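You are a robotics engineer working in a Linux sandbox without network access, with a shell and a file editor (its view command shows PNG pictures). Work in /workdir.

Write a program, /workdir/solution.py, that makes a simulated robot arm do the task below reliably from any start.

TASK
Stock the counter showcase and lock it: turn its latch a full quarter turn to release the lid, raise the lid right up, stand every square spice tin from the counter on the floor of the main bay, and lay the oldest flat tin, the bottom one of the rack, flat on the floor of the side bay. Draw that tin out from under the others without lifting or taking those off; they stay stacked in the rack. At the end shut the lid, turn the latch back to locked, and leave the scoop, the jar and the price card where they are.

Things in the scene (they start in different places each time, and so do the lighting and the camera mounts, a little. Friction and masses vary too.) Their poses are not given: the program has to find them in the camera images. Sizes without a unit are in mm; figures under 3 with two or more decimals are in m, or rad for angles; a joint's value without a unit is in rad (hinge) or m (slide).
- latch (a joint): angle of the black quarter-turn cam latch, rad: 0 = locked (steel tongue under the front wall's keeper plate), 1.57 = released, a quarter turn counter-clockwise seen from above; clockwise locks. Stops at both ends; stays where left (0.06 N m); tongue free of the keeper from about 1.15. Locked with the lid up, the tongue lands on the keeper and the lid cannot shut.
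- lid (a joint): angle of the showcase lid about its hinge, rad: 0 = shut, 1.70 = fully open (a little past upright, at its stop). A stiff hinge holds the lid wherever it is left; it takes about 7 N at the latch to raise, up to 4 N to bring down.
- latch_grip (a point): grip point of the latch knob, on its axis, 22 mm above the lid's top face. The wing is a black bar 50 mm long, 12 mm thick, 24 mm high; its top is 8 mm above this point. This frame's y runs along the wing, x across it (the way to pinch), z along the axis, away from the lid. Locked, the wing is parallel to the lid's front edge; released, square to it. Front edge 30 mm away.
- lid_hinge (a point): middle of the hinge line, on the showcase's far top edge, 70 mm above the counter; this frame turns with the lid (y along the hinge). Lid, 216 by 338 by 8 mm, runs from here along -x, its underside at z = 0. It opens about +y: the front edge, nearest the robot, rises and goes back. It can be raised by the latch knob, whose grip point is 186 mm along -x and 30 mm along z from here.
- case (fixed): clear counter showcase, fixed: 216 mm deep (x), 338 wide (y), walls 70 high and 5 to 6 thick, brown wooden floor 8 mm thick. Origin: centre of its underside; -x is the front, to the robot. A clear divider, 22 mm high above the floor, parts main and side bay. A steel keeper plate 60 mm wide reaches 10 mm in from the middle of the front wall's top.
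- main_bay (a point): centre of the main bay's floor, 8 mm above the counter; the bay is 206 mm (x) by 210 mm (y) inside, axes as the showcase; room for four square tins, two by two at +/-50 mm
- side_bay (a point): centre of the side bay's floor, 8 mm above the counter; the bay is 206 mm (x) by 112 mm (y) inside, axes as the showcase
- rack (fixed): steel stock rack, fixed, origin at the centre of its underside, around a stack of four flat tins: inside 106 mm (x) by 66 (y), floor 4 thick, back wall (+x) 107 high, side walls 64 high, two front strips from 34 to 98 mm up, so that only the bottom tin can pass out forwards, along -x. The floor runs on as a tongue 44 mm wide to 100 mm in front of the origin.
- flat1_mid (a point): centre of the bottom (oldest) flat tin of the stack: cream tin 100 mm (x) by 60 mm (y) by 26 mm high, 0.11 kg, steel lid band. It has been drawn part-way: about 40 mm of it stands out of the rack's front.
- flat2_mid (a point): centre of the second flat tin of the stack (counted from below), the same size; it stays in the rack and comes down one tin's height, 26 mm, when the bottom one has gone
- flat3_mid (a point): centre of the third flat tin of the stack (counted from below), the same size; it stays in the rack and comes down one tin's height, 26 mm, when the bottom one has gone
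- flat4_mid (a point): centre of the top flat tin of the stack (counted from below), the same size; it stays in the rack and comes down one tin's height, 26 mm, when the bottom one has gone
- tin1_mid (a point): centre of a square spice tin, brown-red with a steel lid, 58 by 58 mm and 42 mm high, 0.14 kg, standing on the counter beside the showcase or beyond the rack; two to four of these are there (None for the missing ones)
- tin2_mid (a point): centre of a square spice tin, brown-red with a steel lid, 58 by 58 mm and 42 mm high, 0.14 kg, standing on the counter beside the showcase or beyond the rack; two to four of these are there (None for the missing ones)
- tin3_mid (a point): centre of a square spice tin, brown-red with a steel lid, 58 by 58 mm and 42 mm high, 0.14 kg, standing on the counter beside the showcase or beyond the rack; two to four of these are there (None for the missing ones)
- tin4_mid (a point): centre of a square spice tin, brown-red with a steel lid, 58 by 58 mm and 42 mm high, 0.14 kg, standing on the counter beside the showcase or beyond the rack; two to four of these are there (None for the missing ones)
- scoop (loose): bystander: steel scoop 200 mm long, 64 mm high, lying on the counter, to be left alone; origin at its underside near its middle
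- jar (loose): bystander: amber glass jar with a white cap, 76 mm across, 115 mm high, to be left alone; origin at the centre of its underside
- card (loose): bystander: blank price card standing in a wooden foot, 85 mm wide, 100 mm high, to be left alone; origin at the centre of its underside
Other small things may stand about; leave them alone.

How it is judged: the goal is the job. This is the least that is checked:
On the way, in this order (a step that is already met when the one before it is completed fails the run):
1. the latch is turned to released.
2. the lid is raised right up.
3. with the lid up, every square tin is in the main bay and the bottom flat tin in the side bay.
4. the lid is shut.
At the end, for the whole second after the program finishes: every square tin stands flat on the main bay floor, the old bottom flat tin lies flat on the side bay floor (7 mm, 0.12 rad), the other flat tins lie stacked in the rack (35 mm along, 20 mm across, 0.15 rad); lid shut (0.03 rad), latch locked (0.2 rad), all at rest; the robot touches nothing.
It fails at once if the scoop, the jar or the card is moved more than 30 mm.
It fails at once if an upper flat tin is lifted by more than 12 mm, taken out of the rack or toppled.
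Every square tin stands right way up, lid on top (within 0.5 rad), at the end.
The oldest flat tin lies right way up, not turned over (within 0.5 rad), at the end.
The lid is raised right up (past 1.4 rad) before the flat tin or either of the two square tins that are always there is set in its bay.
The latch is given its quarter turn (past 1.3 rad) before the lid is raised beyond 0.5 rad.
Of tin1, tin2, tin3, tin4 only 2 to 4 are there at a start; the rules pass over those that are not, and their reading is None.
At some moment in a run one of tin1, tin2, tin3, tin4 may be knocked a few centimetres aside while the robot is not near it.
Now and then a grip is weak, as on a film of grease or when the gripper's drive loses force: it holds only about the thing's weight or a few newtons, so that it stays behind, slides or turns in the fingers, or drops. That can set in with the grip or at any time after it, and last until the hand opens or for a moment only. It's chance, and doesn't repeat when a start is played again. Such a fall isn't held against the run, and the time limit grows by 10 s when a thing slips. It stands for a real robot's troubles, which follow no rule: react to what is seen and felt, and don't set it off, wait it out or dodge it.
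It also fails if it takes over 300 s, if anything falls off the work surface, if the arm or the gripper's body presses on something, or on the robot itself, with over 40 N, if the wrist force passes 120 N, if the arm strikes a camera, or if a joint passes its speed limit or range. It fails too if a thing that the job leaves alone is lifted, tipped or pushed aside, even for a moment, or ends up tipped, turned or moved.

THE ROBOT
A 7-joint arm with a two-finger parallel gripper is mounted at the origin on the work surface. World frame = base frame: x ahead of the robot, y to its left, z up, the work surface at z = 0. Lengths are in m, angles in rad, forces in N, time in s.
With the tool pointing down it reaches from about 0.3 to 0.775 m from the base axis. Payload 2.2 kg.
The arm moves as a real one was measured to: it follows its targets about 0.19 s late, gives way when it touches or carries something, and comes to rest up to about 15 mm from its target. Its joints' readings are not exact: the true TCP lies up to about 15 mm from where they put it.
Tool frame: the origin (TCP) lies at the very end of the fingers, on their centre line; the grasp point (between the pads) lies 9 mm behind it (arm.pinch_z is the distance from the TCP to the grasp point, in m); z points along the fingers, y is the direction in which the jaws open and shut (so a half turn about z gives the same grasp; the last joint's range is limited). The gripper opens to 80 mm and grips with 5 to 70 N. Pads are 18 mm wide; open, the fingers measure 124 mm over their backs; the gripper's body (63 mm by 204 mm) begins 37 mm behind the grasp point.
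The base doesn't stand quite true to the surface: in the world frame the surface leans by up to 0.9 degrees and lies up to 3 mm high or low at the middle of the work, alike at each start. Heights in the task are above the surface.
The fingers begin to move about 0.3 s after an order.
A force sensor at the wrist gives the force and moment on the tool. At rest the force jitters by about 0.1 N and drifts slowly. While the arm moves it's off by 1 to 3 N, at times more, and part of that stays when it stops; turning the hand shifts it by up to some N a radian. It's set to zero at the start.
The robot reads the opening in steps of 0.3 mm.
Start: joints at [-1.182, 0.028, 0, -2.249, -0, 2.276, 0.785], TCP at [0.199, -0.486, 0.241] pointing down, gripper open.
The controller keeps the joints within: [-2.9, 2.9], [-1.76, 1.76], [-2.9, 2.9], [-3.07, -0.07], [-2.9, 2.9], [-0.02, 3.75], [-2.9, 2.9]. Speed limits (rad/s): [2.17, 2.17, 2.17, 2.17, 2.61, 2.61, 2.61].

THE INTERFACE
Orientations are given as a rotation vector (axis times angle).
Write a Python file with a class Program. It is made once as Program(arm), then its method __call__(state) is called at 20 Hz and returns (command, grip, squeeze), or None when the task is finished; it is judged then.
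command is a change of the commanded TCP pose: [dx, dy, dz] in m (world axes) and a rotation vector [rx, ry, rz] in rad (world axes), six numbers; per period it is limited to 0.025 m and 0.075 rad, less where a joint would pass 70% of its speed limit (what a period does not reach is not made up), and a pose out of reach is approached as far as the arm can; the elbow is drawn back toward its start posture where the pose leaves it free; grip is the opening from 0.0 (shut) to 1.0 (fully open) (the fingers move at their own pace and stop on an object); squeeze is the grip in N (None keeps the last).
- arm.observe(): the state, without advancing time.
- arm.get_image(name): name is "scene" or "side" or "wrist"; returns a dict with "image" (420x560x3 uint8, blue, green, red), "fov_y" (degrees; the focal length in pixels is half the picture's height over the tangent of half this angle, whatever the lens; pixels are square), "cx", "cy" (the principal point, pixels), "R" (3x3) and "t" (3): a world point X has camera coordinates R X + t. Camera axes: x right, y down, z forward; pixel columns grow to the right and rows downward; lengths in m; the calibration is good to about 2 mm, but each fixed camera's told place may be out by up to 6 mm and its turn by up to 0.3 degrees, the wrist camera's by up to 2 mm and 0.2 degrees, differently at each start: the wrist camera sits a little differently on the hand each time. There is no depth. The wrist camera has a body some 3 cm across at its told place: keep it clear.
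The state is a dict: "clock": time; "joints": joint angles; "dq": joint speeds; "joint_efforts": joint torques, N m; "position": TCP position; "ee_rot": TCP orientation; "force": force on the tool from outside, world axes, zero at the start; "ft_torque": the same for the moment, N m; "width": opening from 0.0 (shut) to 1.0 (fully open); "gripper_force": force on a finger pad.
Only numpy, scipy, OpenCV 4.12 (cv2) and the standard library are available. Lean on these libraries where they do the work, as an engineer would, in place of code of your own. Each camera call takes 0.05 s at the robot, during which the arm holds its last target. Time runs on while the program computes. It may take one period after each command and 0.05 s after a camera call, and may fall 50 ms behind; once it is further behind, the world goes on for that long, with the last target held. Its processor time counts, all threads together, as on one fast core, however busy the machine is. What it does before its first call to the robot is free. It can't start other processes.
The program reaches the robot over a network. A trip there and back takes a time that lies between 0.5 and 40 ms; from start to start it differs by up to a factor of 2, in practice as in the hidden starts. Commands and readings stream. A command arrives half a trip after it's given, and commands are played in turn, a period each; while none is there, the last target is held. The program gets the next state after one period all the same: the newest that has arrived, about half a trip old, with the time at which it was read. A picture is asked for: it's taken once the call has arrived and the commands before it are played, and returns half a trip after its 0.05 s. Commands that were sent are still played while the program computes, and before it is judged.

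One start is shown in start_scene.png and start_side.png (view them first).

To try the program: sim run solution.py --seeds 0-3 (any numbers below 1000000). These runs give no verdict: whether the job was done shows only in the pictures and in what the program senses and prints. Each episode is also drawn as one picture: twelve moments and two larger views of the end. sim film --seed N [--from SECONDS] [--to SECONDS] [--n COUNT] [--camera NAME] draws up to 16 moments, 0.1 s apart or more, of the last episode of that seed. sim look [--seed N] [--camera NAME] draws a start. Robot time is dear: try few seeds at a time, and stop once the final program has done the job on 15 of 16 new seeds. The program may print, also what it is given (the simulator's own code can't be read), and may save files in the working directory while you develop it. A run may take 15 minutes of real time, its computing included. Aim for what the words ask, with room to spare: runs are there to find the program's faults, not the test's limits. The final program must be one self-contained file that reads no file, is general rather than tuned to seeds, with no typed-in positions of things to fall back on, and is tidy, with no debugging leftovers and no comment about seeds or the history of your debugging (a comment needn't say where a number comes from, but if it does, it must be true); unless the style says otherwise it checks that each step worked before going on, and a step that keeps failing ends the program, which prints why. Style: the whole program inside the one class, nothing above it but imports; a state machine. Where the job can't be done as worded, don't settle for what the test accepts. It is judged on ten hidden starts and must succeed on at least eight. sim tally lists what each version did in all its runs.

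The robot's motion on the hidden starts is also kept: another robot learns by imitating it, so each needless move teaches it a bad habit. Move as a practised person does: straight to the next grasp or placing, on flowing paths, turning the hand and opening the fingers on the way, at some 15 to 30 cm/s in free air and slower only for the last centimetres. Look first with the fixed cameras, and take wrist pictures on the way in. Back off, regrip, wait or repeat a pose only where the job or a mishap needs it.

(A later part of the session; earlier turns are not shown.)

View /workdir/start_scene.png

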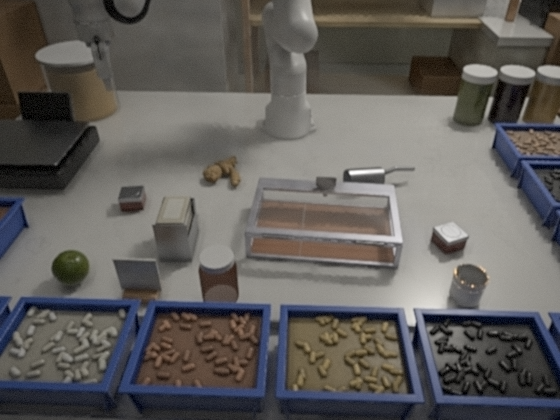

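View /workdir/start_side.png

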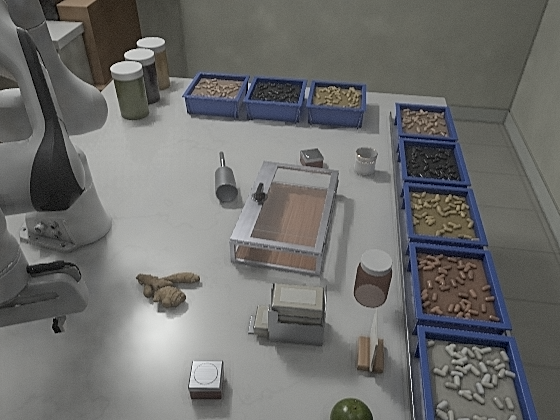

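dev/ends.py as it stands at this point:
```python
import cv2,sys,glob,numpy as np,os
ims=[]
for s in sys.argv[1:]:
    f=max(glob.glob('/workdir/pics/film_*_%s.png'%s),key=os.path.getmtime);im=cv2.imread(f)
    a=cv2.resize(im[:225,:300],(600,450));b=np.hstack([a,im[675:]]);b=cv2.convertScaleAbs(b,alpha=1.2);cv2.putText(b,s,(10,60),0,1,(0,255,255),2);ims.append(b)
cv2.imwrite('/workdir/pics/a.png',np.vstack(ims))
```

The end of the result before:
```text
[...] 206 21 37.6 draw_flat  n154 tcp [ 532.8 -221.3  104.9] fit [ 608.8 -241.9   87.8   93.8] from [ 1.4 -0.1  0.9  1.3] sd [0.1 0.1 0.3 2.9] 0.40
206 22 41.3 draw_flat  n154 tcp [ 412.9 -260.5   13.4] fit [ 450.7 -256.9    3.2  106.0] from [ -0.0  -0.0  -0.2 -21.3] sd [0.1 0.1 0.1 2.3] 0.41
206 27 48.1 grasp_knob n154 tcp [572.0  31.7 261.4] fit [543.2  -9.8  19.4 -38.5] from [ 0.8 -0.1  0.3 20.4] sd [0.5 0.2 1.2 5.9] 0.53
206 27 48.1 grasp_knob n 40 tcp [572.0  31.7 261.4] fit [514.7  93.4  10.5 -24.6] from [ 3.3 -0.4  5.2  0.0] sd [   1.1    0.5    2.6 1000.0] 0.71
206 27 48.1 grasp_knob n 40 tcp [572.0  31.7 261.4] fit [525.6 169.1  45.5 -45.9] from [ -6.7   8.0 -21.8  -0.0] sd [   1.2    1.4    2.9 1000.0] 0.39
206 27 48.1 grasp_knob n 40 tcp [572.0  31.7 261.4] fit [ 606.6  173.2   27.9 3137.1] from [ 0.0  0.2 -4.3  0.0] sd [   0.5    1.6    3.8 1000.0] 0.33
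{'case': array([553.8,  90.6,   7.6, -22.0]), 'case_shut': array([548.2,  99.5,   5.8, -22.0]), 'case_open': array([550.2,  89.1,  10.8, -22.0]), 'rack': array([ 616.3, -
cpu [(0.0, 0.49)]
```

```bash
cd /workdir && md5sum solution.py && sim run solution.py --seeds 300-303 | grep -v drawn && python3 dev/ends.py 300 301 302 303
```

View /workdir/pics/a.png

```text
e3ed406f740a28cb40ef3678ff4d2779  solution.py
seed 300: ran (48.5 s, 0.19 s of it while the program computed)
  peaks (forces smoothed over 0.04 s; joint_speed as a share of its limit): {'wrist_N': 18.31, 'joint_speed': 0.61}
  printed:
    The showcase is stocked and locked.
seed 301: ran (45.18 s, 0.3 s of it while the program computed)
  peaks (forces smoothed over 0.04 s; joint_speed as a share of its limit): {'wrist_N': 19.97, 'joint_speed': 0.53}
  printed:
    The showcase is stocked and locked.
seed 302: ran (66.33 s, 0.19 s of it while the program computed)
  peaks (forces smoothed over 0.04 s; joint_speed as a share of its limit): {'wrist_N': 19.0, 'joint_speed': 0.61}
  printed:
    The showcase is stocked and locked.
seed 303: ran (70.69 s, 0.23 s of it while the program computed)
  peaks (forces smoothed over 0.04 s; joint_speed as a share of its limit): {'wrist_N': 19.25, 'joint_speed': 0.61}
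  printed:
    30.1 s: a tin slipped from the fingers; trying again.
    The showcase is stocked and locked.
4 run
```

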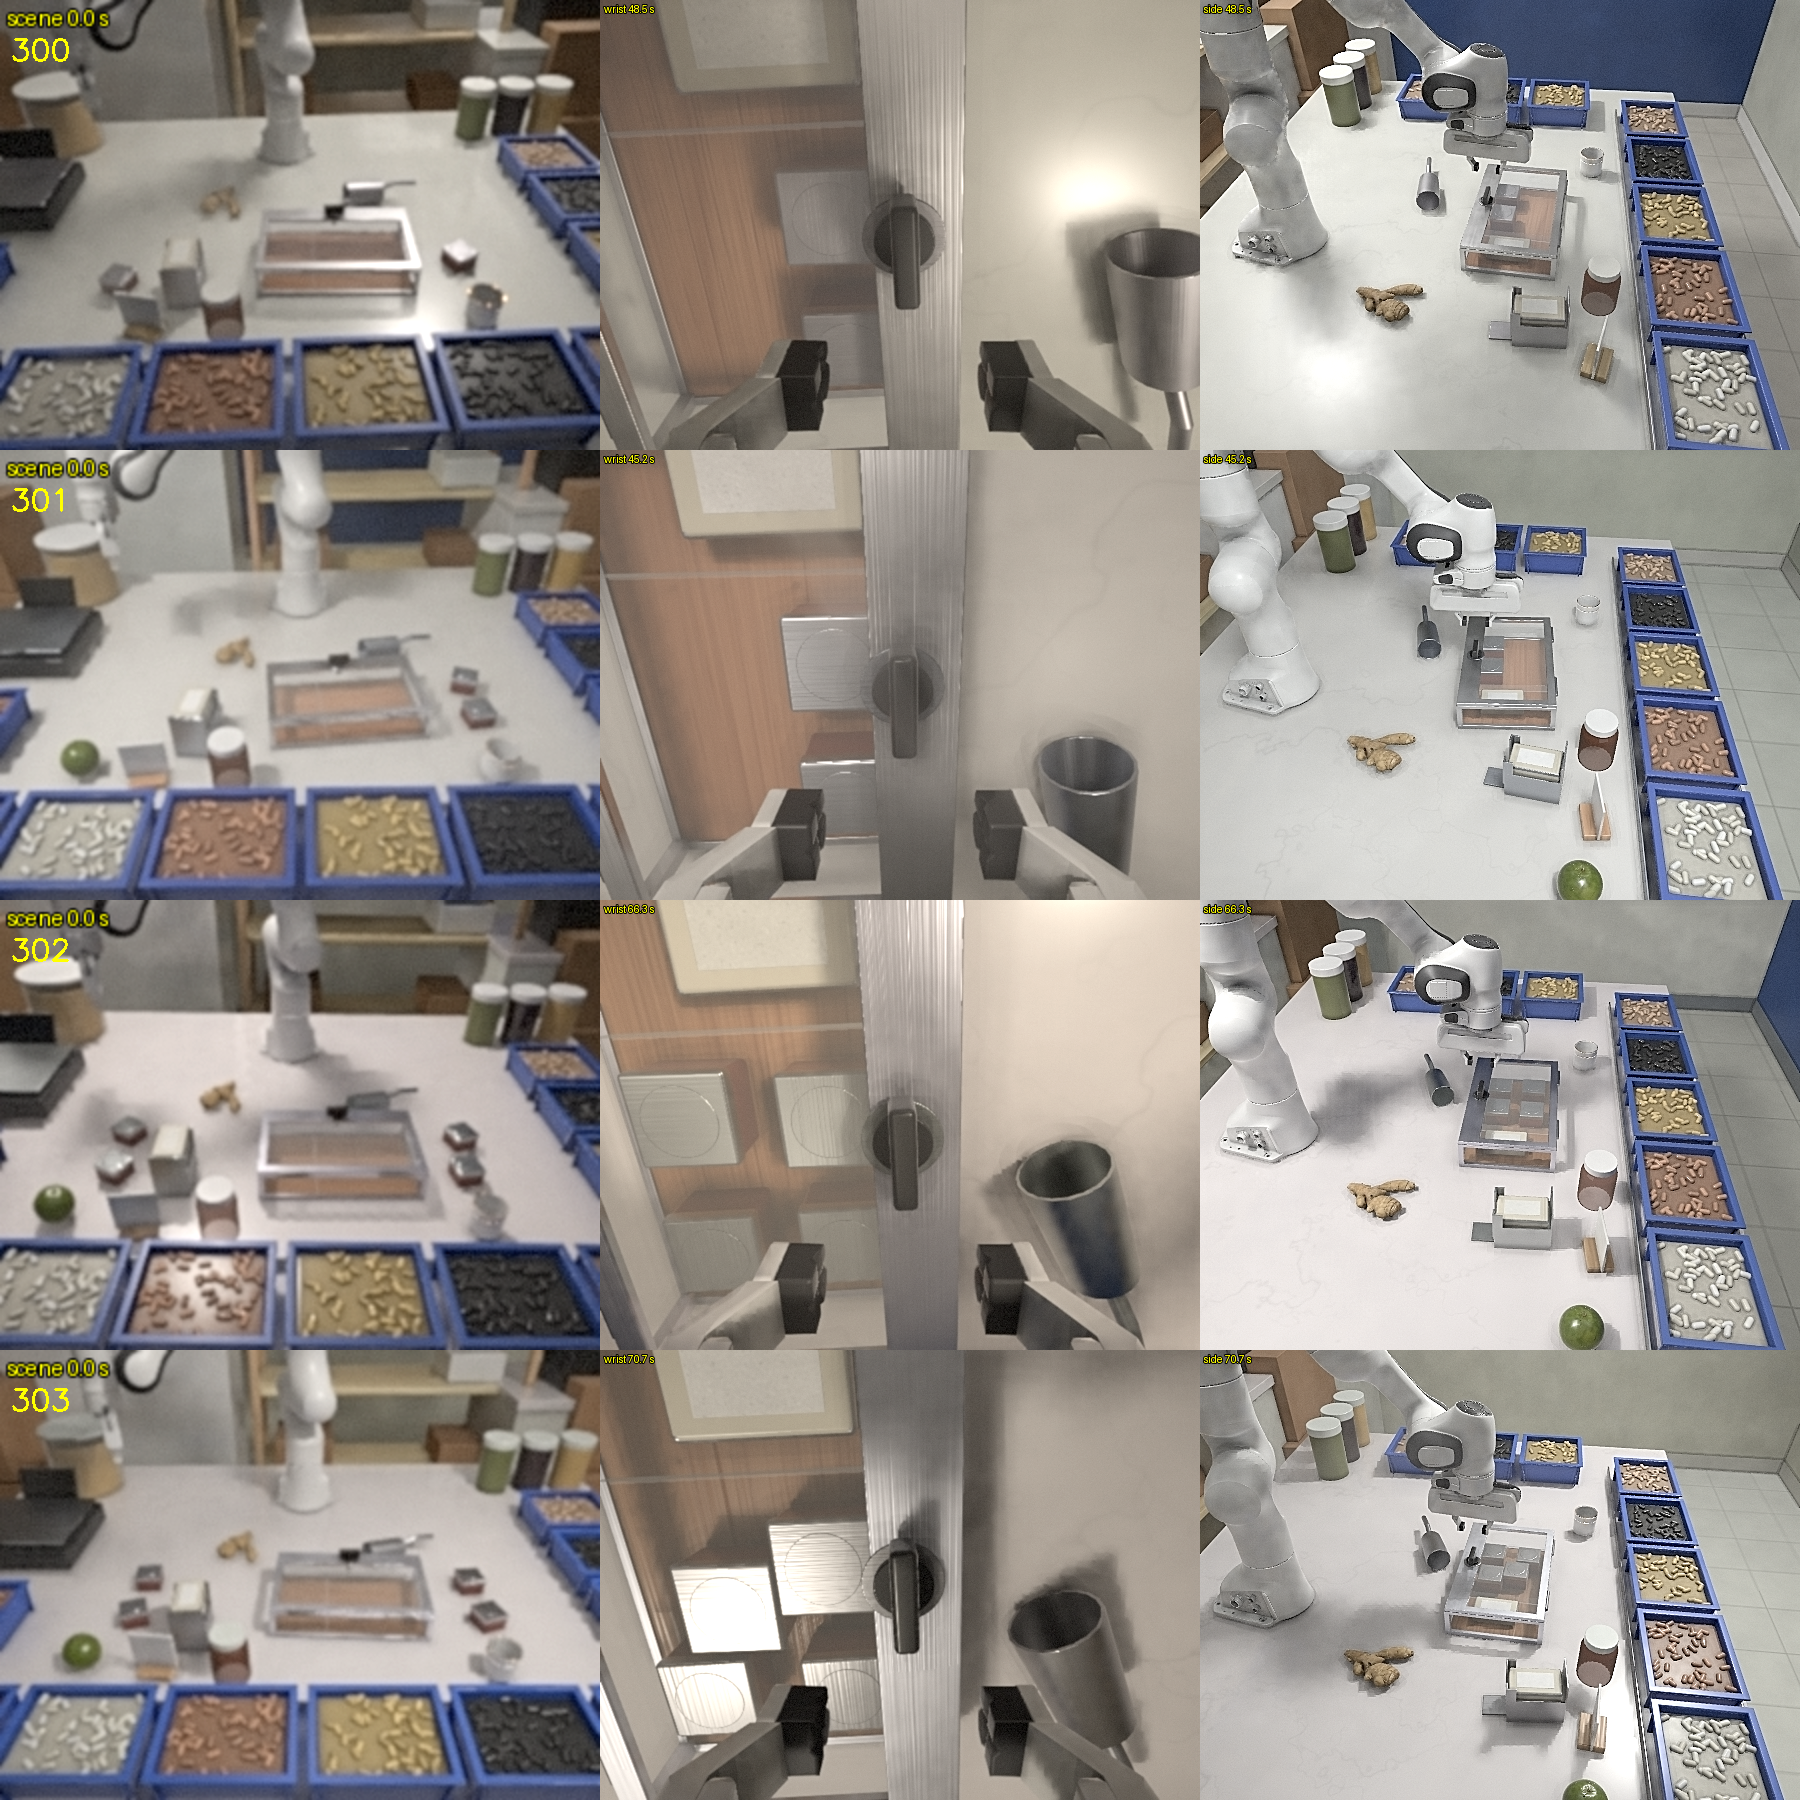

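```bash
cd /workdir && sim run solution.py --seeds 304-307 | grep -v drawn && python3 dev/ends.py 304 305 306 307
```

View /workdir/pics/a.png

```text
seed 304: ran (59.58 s, 0.4 s of it while the program computed)
  peaks (forces smoothed over 0.04 s; joint_speed as a share of its limit): {'wrist_N': 19.31, 'joint_speed': 0.58}
  printed:
    The showcase is stocked and locked.
seed 305: ran (59.68 s, 0.28 s of it while the program computed)
  peaks (forces smoothed over 0.04 s; joint_speed as a share of its limit): {'wrist_N': 19.08, 'joint_speed': 0.6}
  printed:
    The showcase is stocked and locked.
seed 306: ran (64.28 s, 0.36 s of it while the program computed)
  peaks (forces smoothed over 0.04 s; joint_speed as a share of its limit): {'wrist_N': 20.15, 'joint_speed': 0.57}
  printed:
    The showcase is stocked and locked.
seed 307: ran (67.68 s, 0.34 s of it while the program computed)
  peaks (forces smoothed over 0.04 s; joint_speed as a share of its limit): {'wrist_N': 18.93, 'joint_speed': 0.58}
  printed:
    32.3 s: a tin slipped from the fingers; trying again.
    49.9 s: a tin slipped from the fingers; trying again.
    The showcase is stocked and locked.
4 run
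```

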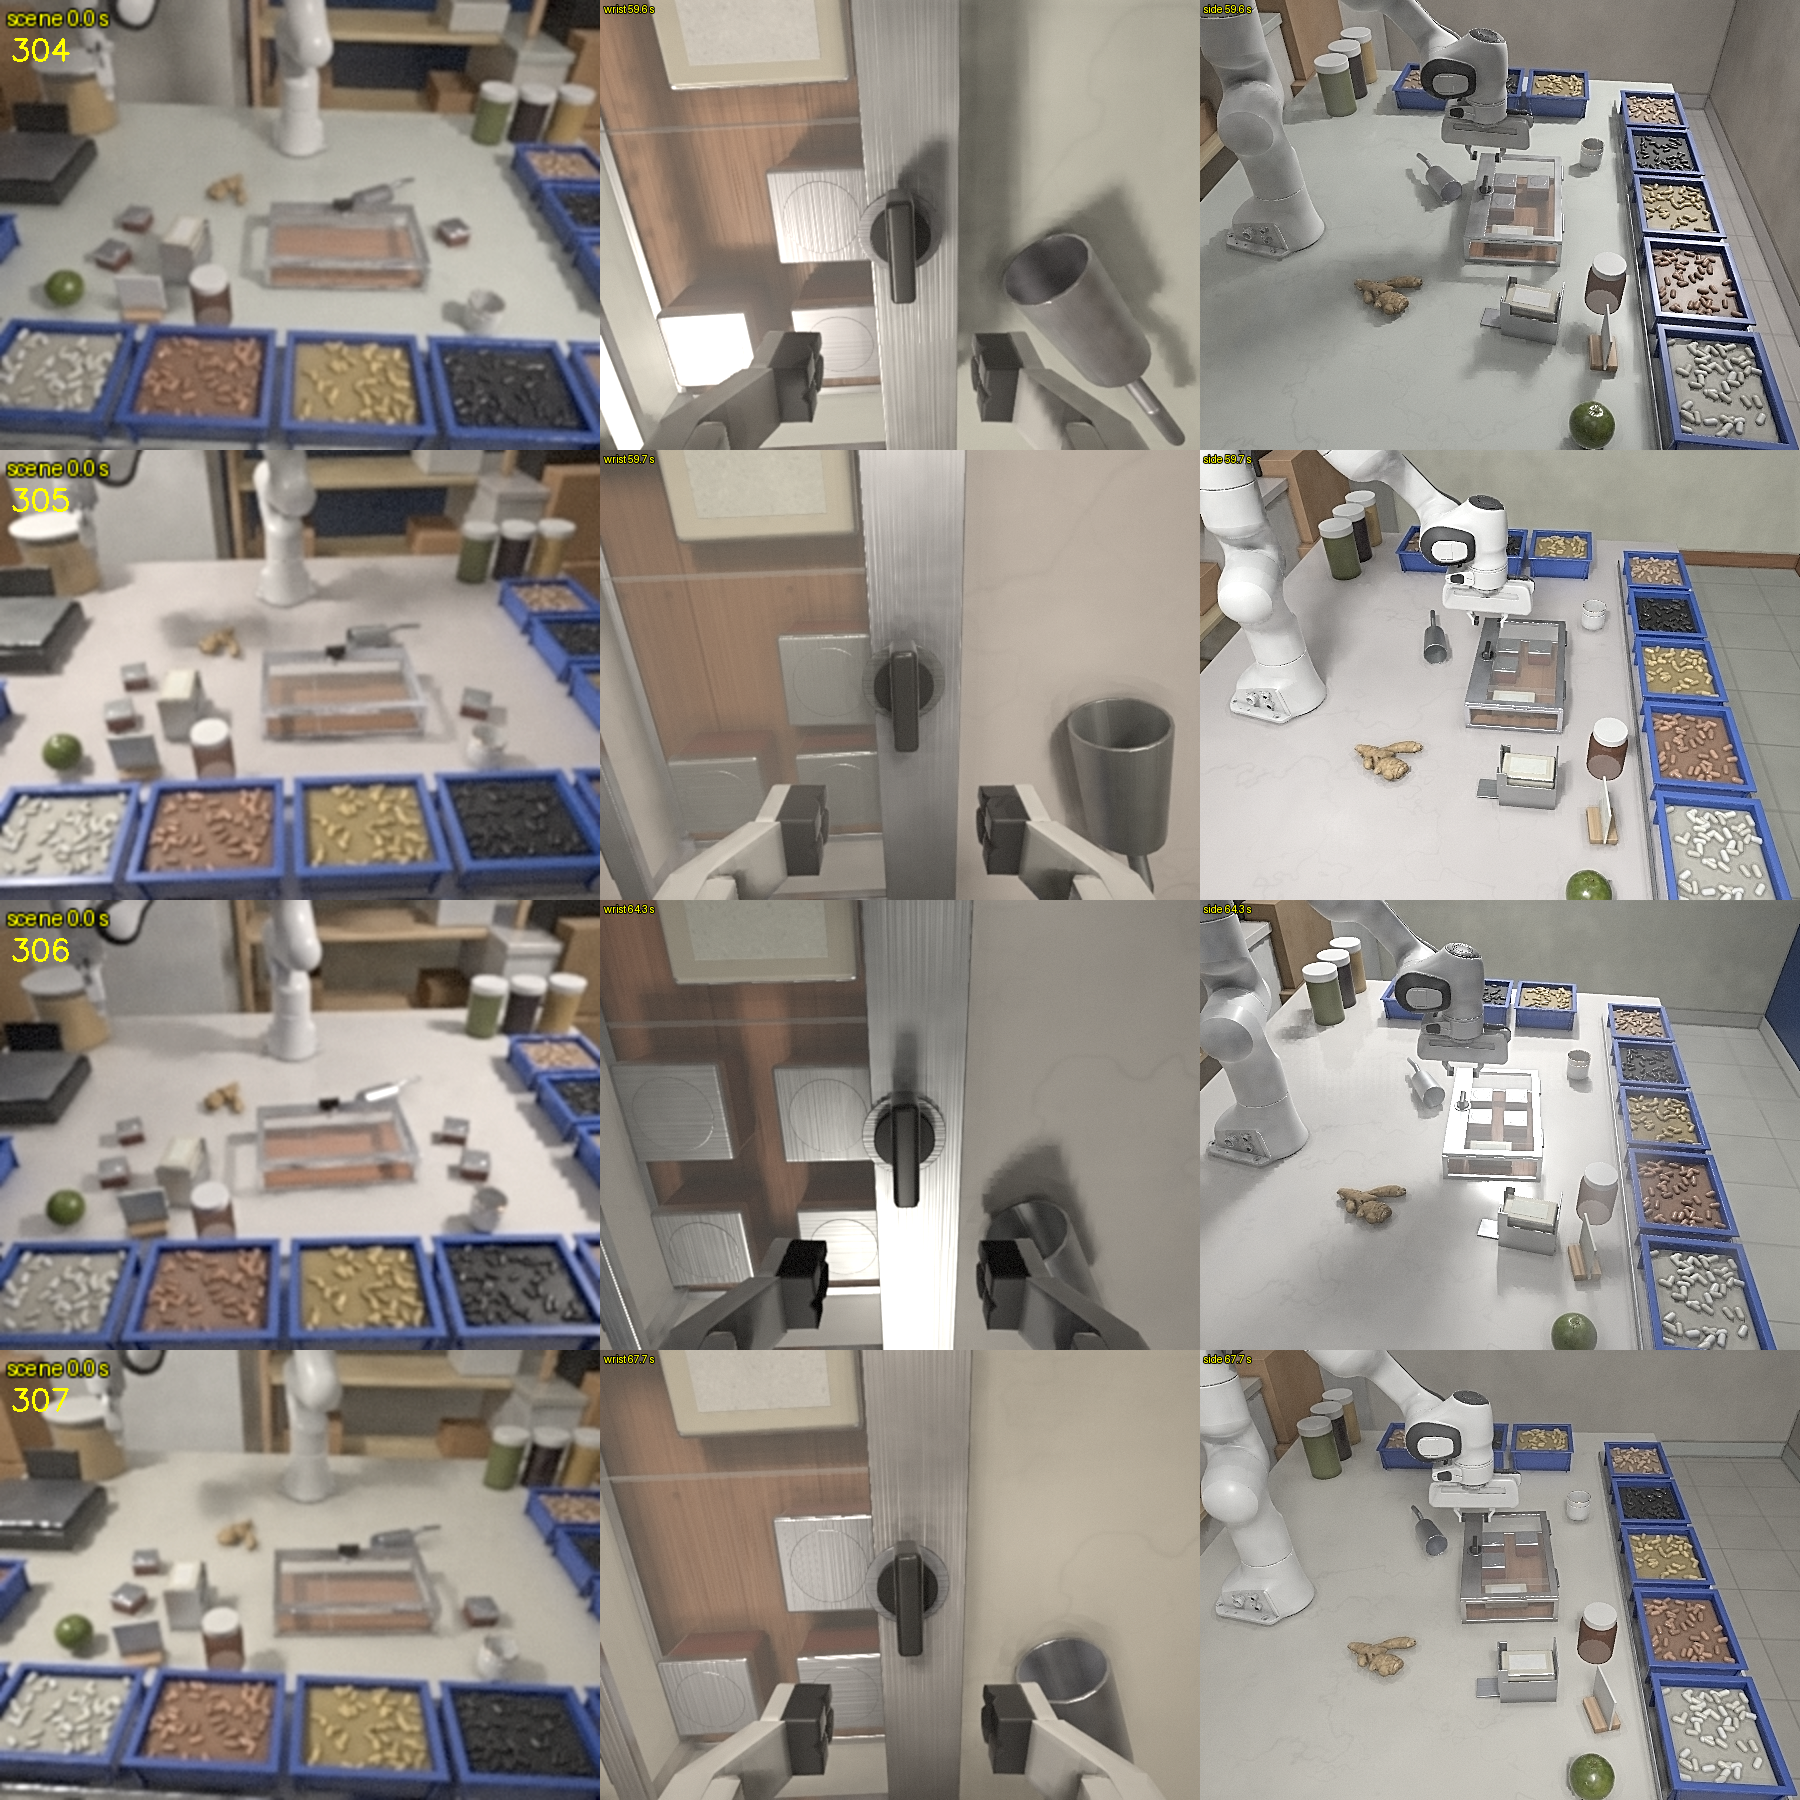

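```bash
cd /workdir && sim run solution.py --seeds 308-311 | grep -v drawn && python3 dev/ends.py 308 309 310 311
```

View /workdir/pics/a.png

```text
seed 308: ran (45.78 s, 0.28 s of it while the program computed)
  peaks (forces smoothed over 0.04 s; joint_speed as a share of its limit): {'wrist_N': 18.89, 'joint_speed': 0.56}
  printed:
    The showcase is stocked and locked.
seed 309: ran (52.26 s, 0.25 s of it while the program computed)
  peaks (forces smoothed over 0.04 s; joint_speed as a share of its limit): {'wrist_N': 18.66, 'joint_speed': 0.61}
  printed:
    34.7 s: a tin slipped from the fingers; trying again.
    The showcase is stocked and locked.
seed 310: ran (56.4 s, 0.19 s of it while the program computed)
  peaks (forces smoothed over 0.04 s; joint_speed as a share of its limit): {'wrist_N': 17.95, 'joint_speed': 0.57}
  printed:
    The showcase is stocked and locked.
seed 311: ran (66.38 s, 0.24 s of it while the program computed)
  peaks (forces smoothed over 0.04 s; joint_speed as a share of its limit): {'wrist_N': 19.99, 'joint_speed': 0.69}
  printed:
    The showcase is stocked and locked.
4 run
```

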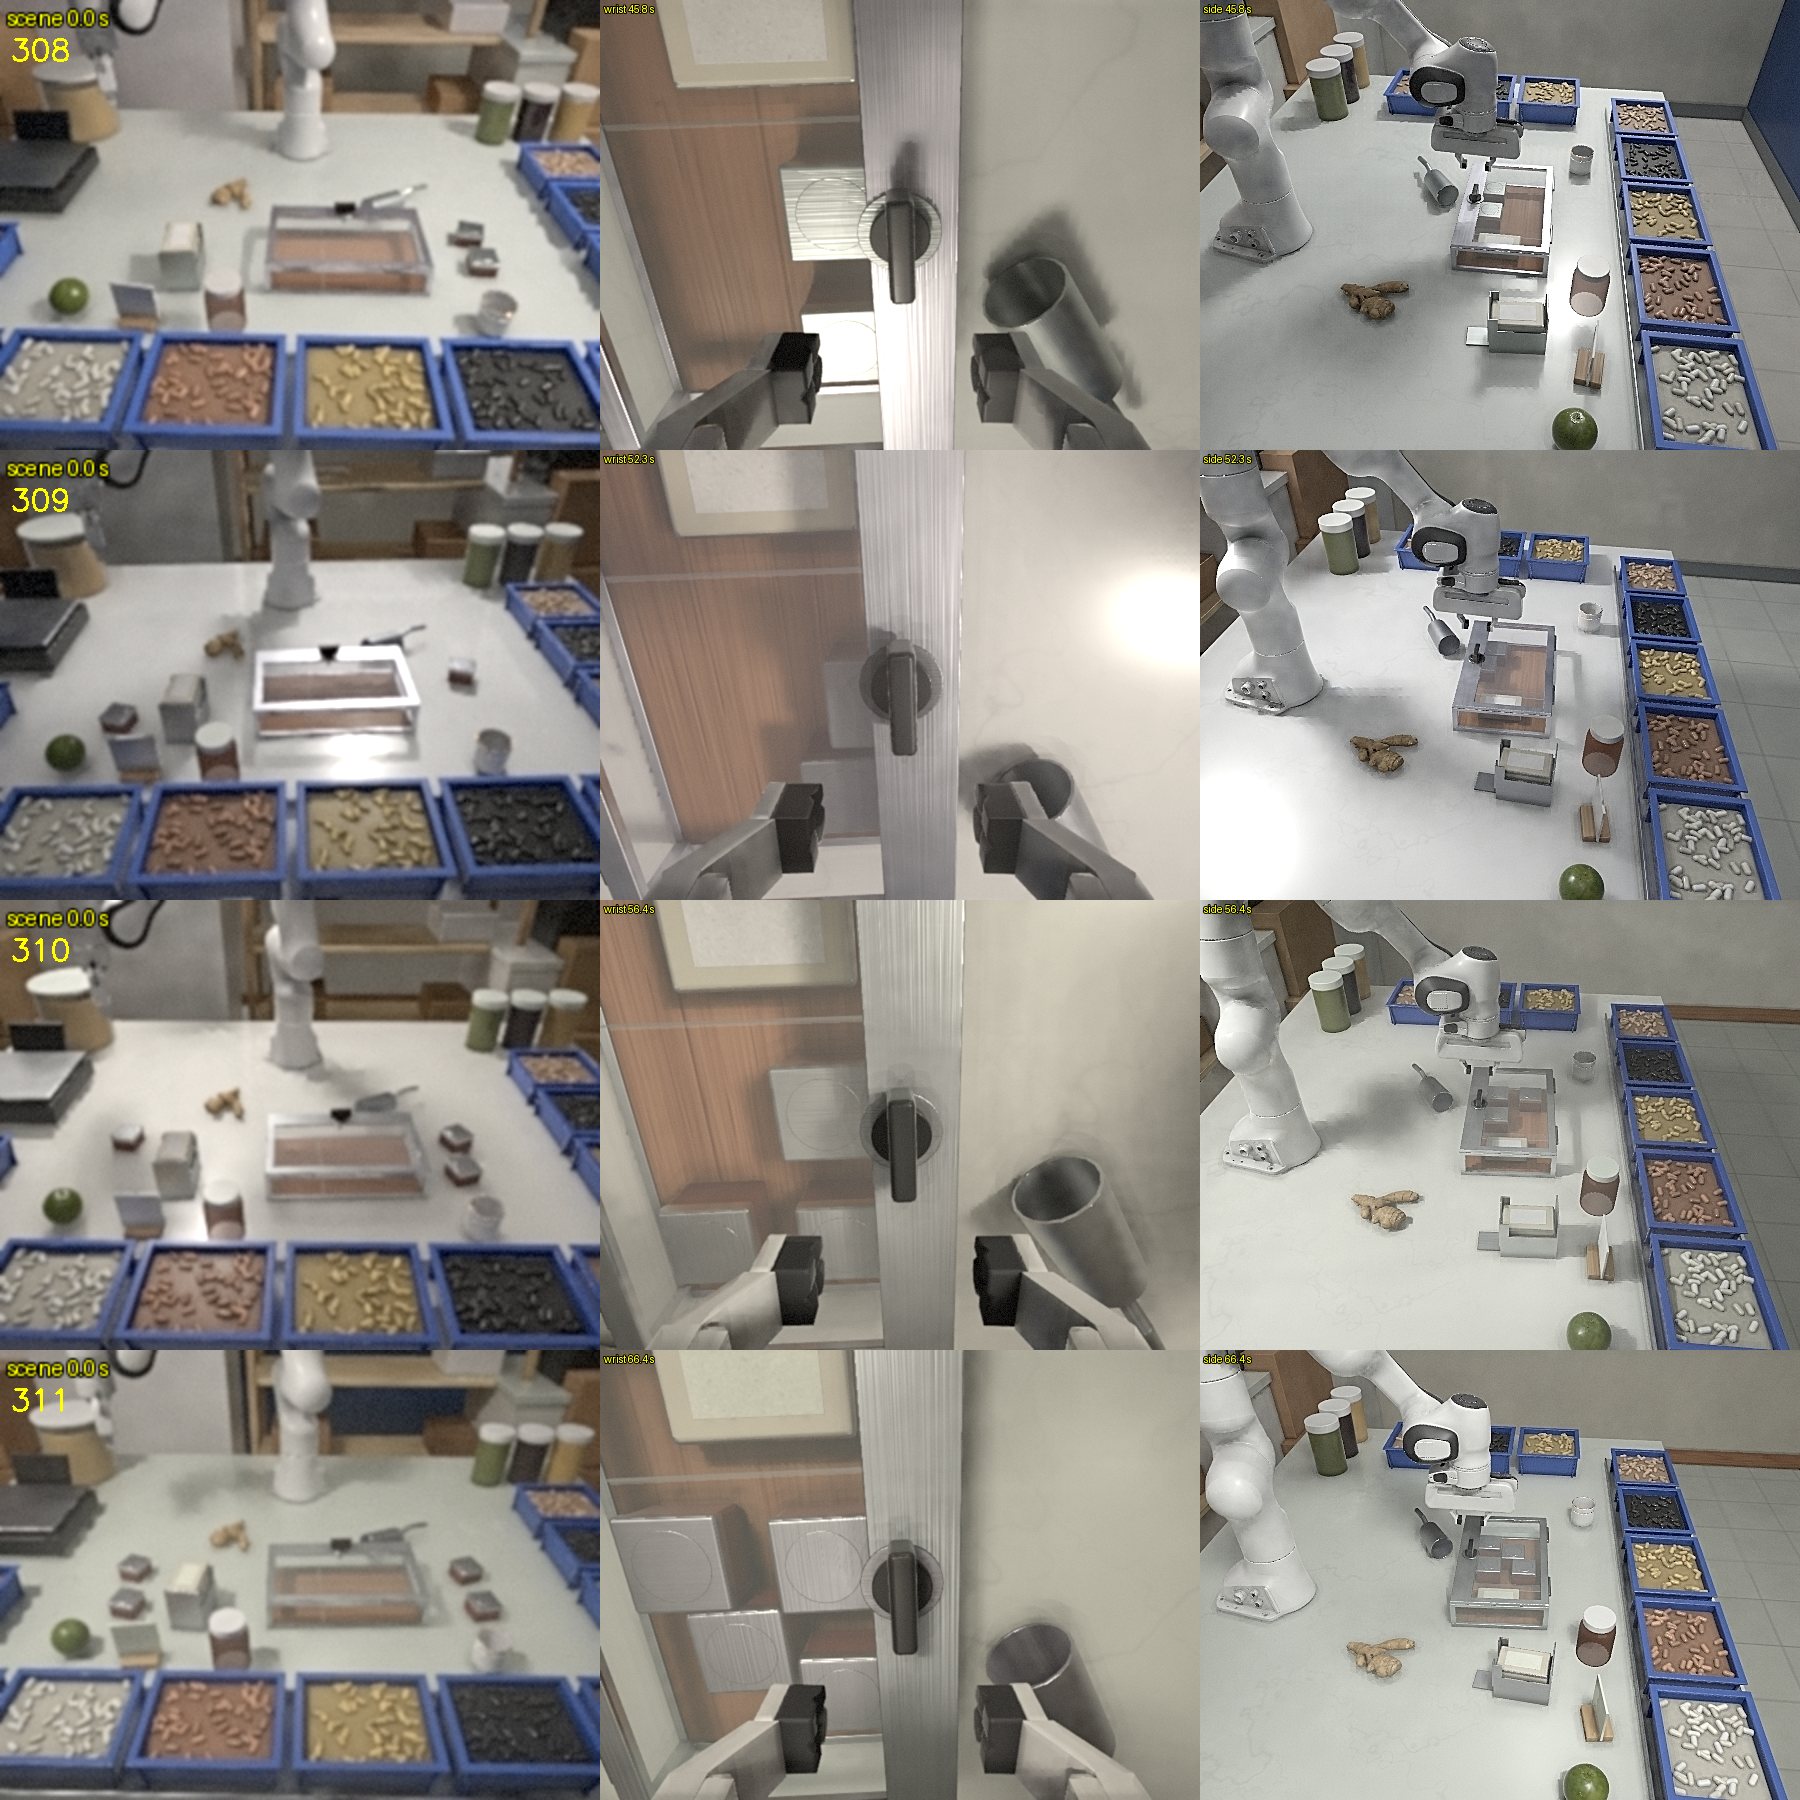

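```bash
cd /workdir && sim run solution.py --seeds 312-315 | grep -v drawn && python3 dev/ends.py 312 313 314 315
```

View /workdir/pics/a.png

```text
seed 312: ran (57.1 s, 0.17 s of it while the program computed)
  peaks (forces smoothed over 0.04 s; joint_speed as a share of its limit): {'wrist_N': 18.5, 'joint_speed': 0.6}
  printed:
    The showcase is stocked and locked.
seed 313: ran (69.38 s, 0.28 s of it while the program computed)
  peaks (forces smoothed over 0.04 s; joint_speed as a share of its limit): {'wrist_N': 18.62, 'joint_speed': 0.59}
  printed:
    51.8 s: a tin slipped from the fingers; trying again.
    The showcase is stocked and locked.
seed 314: ran (62.58 s, 0.51 s of it while the program computed)
  peaks (forces smoothed over 0.04 s; joint_speed as a share of its limit): {'wrist_N': 19.45, 'joint_speed': 0.59}
  printed:
    14.4 s: a tin slipped from the fingers; trying again.
    The showcase is stocked and locked.
seed 315: ran (47.67 s, 0.38 s of it while the program computed)
  peaks (forces smoothed over 0.04 s; joint_speed as a share of its limit): {'wrist_N': 19.05, 'joint_speed': 0.56}
  printed:
    The showcase is stocked and locked.
4 run
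```

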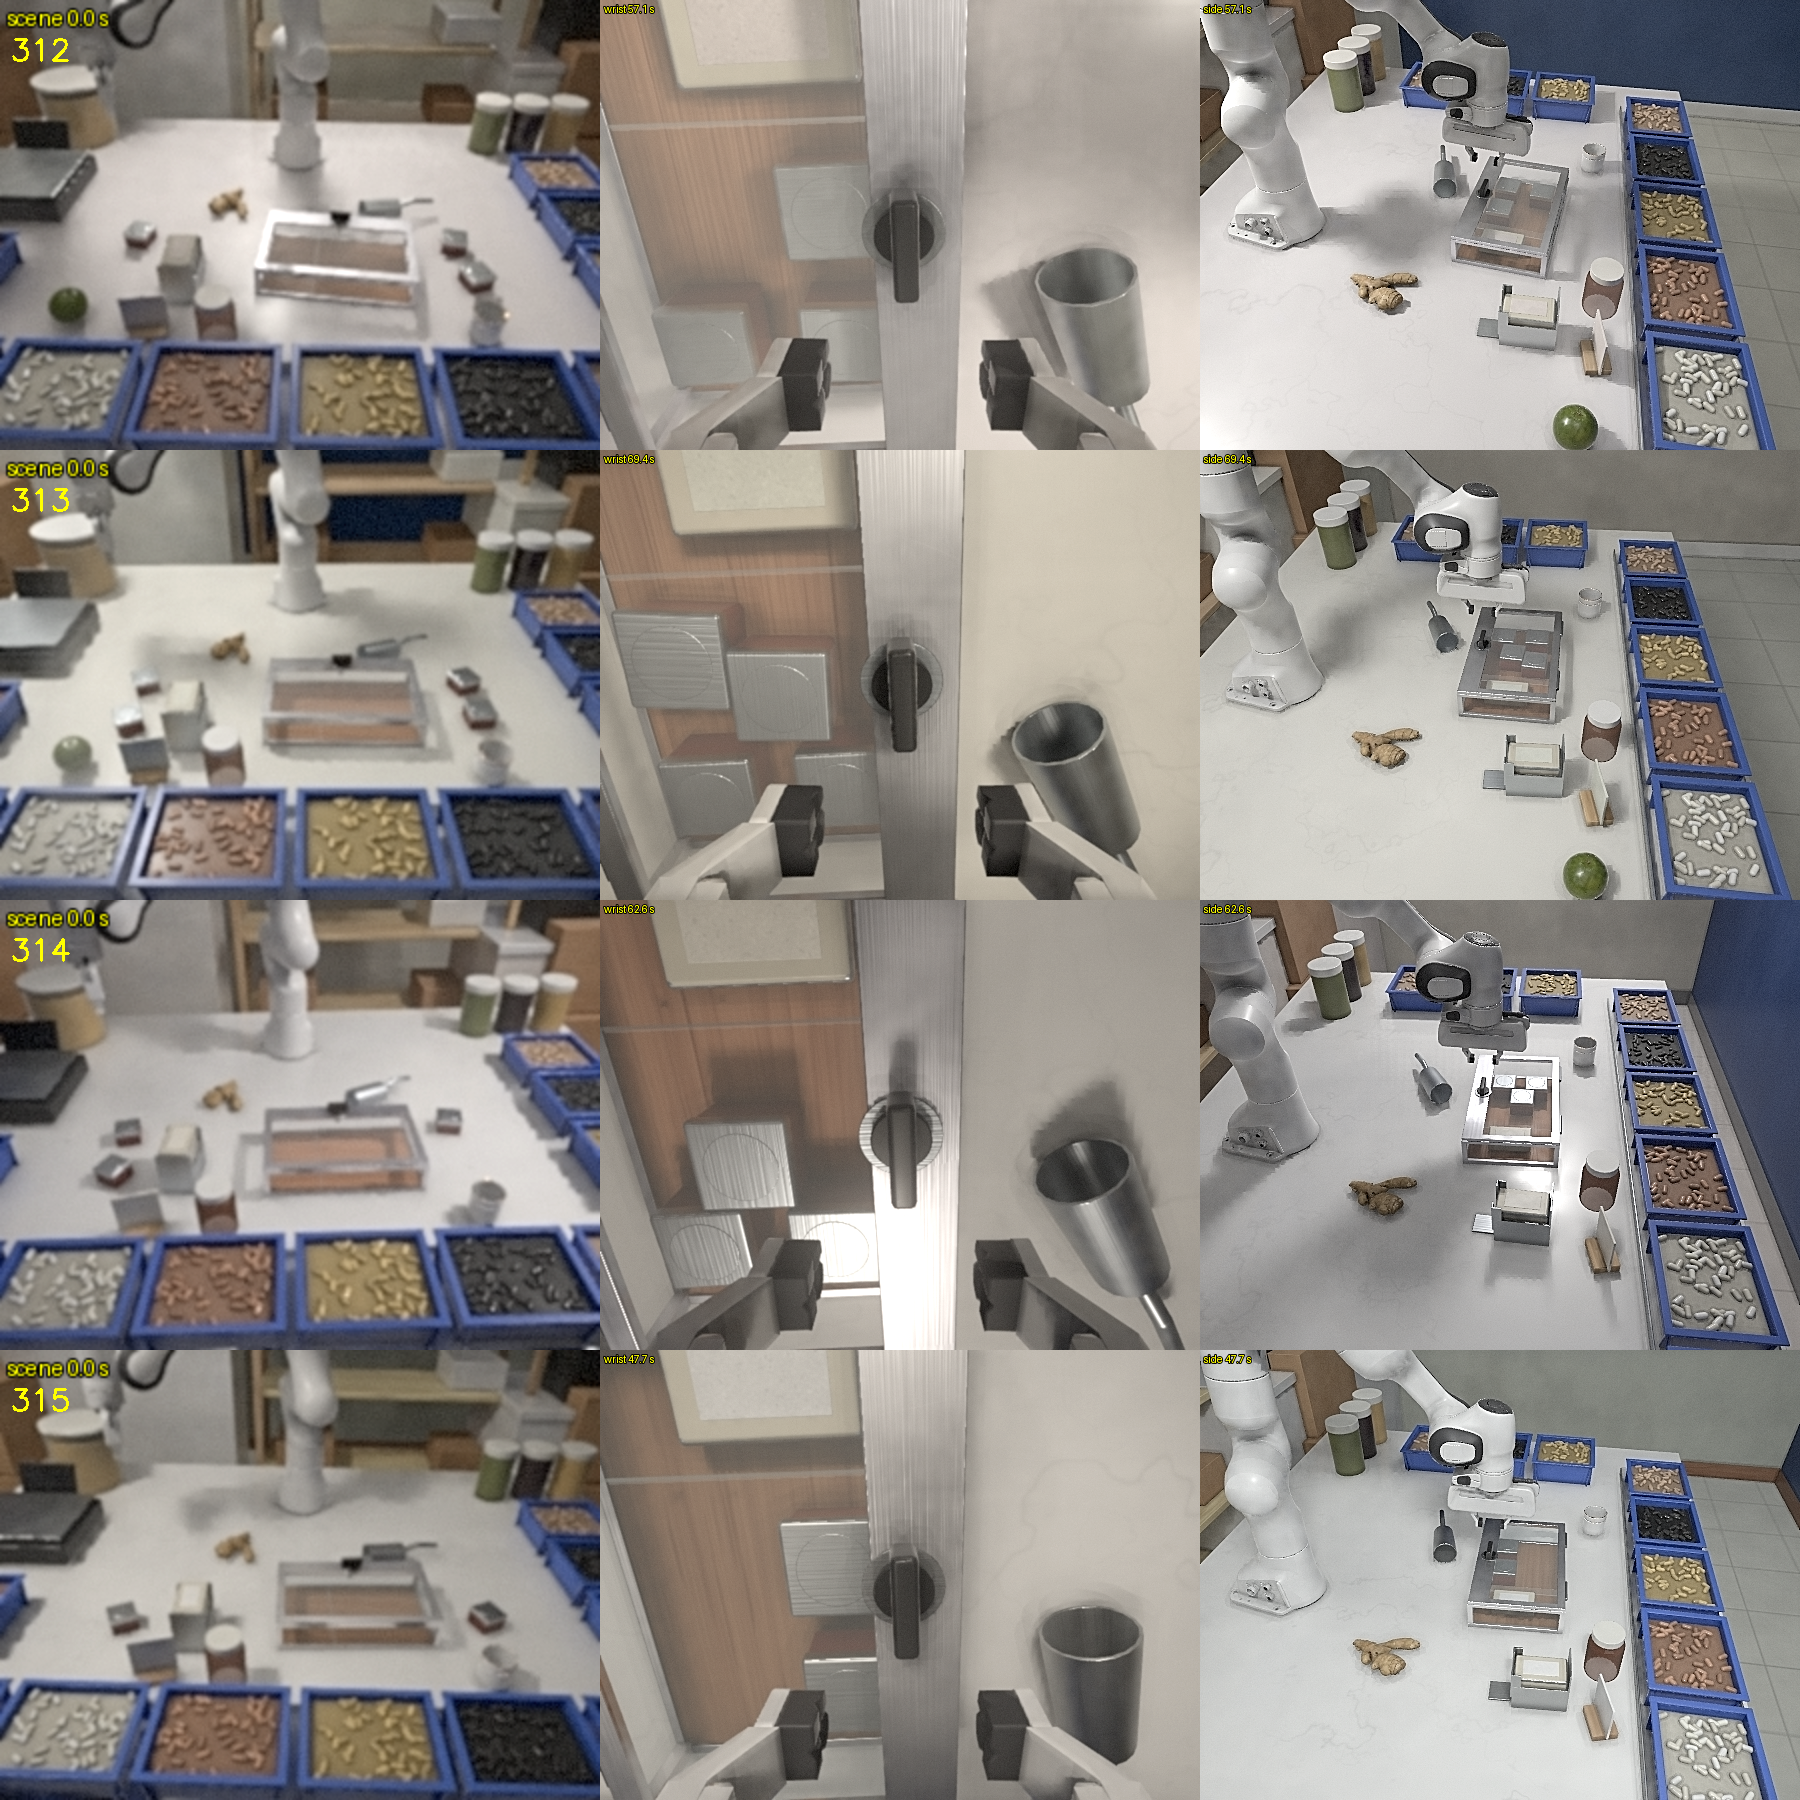

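```bash
cd /workdir && python3 - <<'E'
import subprocess,cv2,numpy as np,re
rows=[]
for s,t in((303,30.1),(307,32.3),(307,49.9),(309,34.7),(313,51.8),(314,14.4)):
    o=subprocess.run(f'sim film --seed {s} --from {t-1.2:.1f} --to {t+.6:.1f} --n 4 --camera wrist',shell=True,capture_output=True,text=True).stdout
    im=cv2.imread(re.search(r'/\S+png',o)[0]);im=cv2.resize(im,(1200,im.shape[0]*1200//im.shape[1]));cv2.putText(im,str(s),(5,40),0,.8,(0,0,255),2);rows.append(im)
cv2.imwrite('pics/a.png',np.vstack(rows))
E
sim tally | tail -14; md5sum solution.py; wc -l solution.py; grep -n -i "seed\|debug\|open(" solution.py
```

View /workdir/pics/a.png

```text
versions 1-9: 33 runs
version 10, dev/logged.py: 4 runs, on seeds 7-8,10-11; peak wrist force 19 N, highest fall 4 mm, largest shift of a thing to be left alone 0 mm
version 11, dev/logged.py: 4 runs, on seeds 12-15; peak wrist force 20 N, highest fall 5 mm, largest shift of a thing to be left alone 0 mm
version 12, dev/logged.py: 4 runs, on seeds 15-18; peak wrist force 50 N, highest fall 64 mm, largest shift of a thing to be left alone 0 mm
version 13, dev/logged.py: 4 runs, on seeds 15-18; peak wrist force 19 N, highest fall 6 mm, largest shift of a thing to be left alone 0 mm
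version 14, dev/logged.py: 4 runs, on seeds 19-22; peak wrist force 20 N, highest fall 4 mm, largest shift of a thing to be left alone 0 mm
version 15, solution.py: 8 runs, on seeds 100-107; peak wrist force 20 N, highest fall 6 mm, largest shift of a thing to be left alone 0 mm
version 16, dev/logged.py: 2 runs, on seeds 104-105; peak wrist force 19 N, highest fall 0 mm, largest shift of a thing to be left alone 0 mm
version 17, dev/logged.py: 2 runs, on seeds 104-105; peak wrist force 19 N, highest fall 4 mm, largest shift of a thing to be left alone 0 mm
version 18, solution.py: 12 runs, on seeds 200-211; peak wrist force 23 N, highest fall 6 mm, largest shift of a thing to be left alone 0 mm
version 19, dev/logged.py: 1 runs, on seeds 210; peak wrist force 19 N, highest fall 3 mm, largest shift of a thing to be left alone 0 mm
version 20, dev/logged.py: 1 runs, on seeds 206; peak wrist force 19 N, highest fall 4 mm, largest shift of a thing to be left alone 0 mm
version 21, solution.py as it stands: 16 runs, on seeds 300-315; peak wrist force 20 N, highest fall 5 mm, largest shift of a thing to be left alone 0 mm
e3ed406f740a28cb40ef3678ff4d2779  solution.py
1390 solution.py
```

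```text
read_image /workdir/pics/a.png failed: ret.returncode=1, ret.stderr=b'convert: the picture is 1200x5400 pixels; each side may be at most 4096\n'
```

```bash
cd /workdir && python3 - <<'E'
import cv2,numpy as np
im=cv2.imread('pics/a.png');r=[im[i*900:(i+1)*900] for i in range(6)]
cv2.imwrite('pics/a.png',cv2.resize(np.vstack([np.hstack(r[:2]),np.hstack(r[2:4]),np.hstack(r[4:])]),None,fx=.6,fy=.6,interpolation=cv2.INTER_AREA))
E
```

View /workdir/pics/a.png

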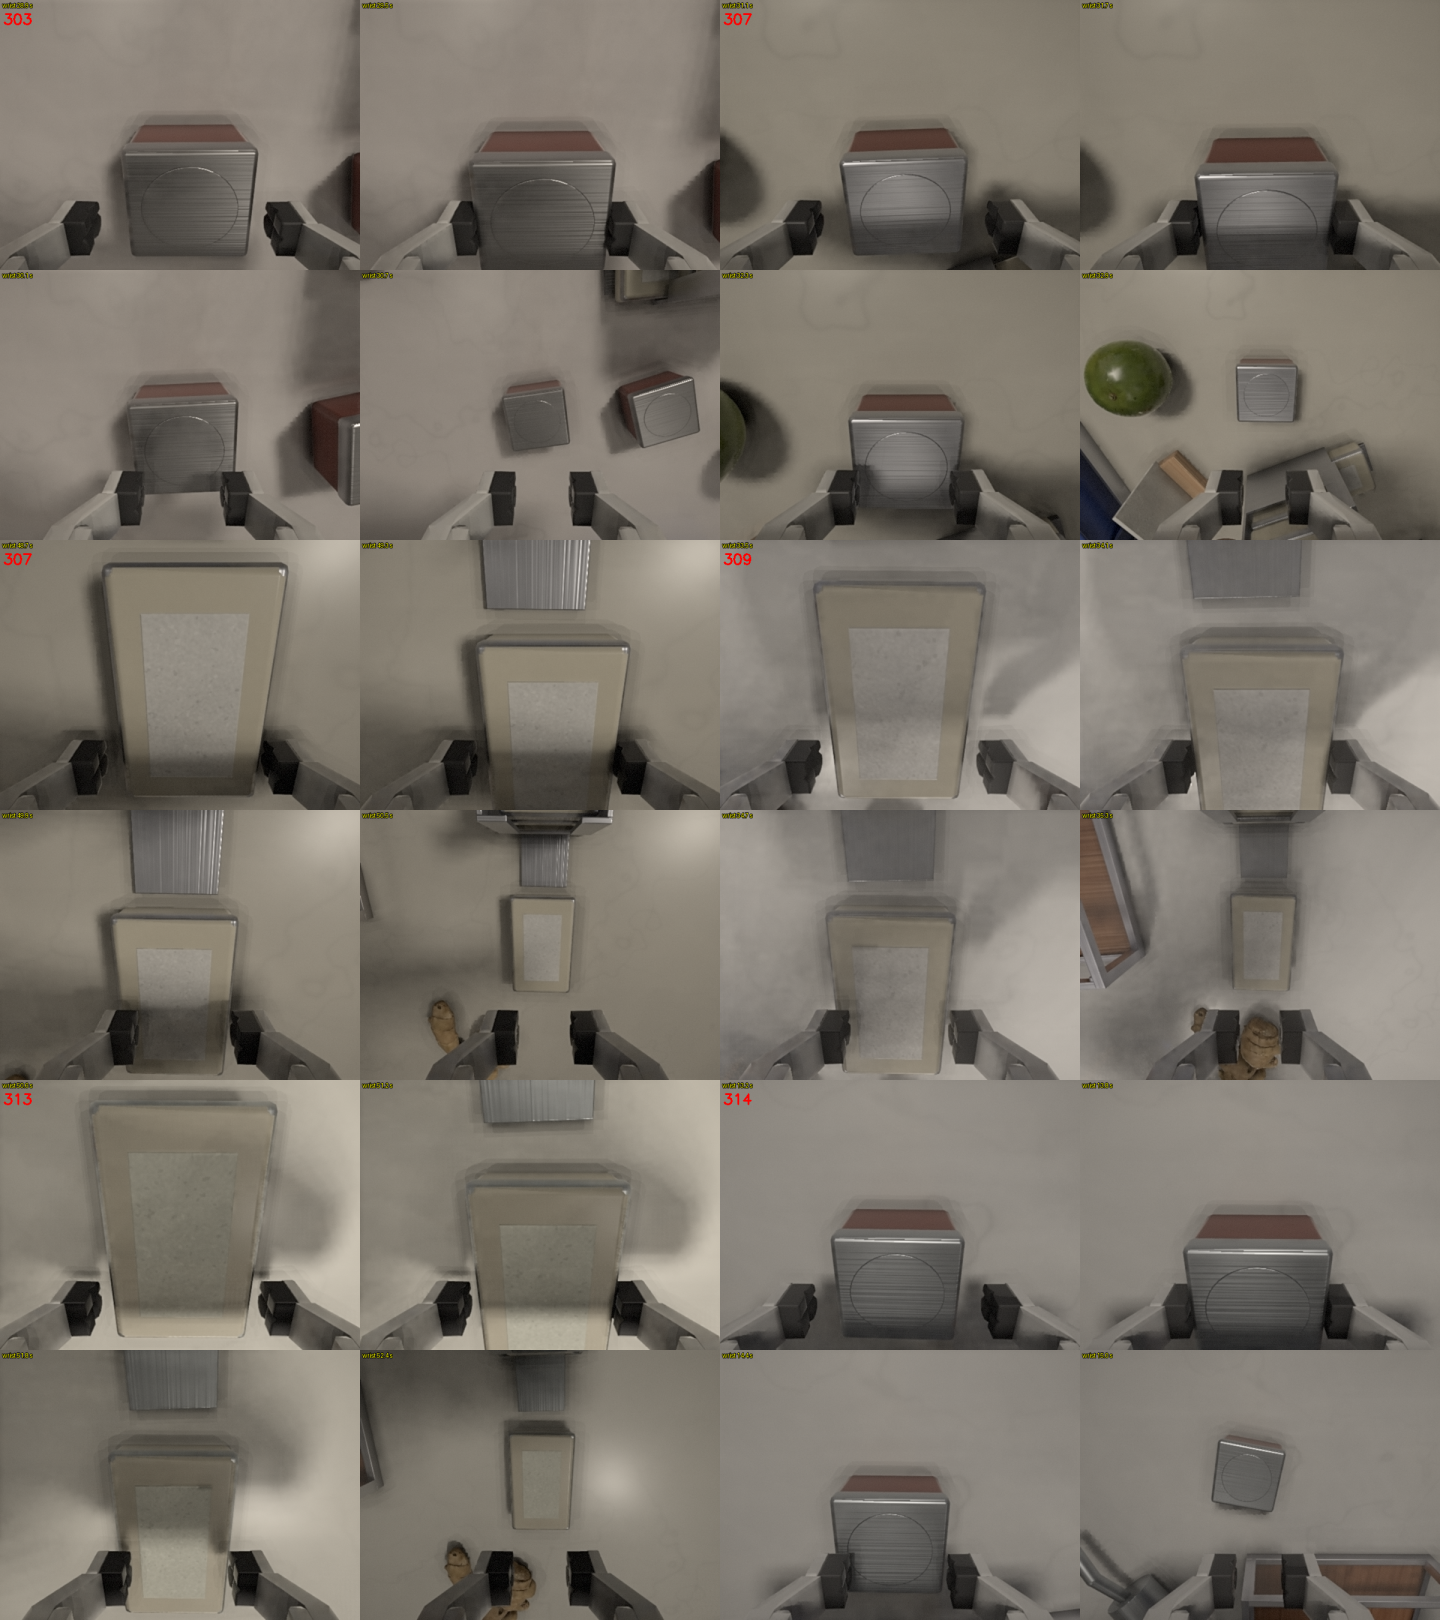

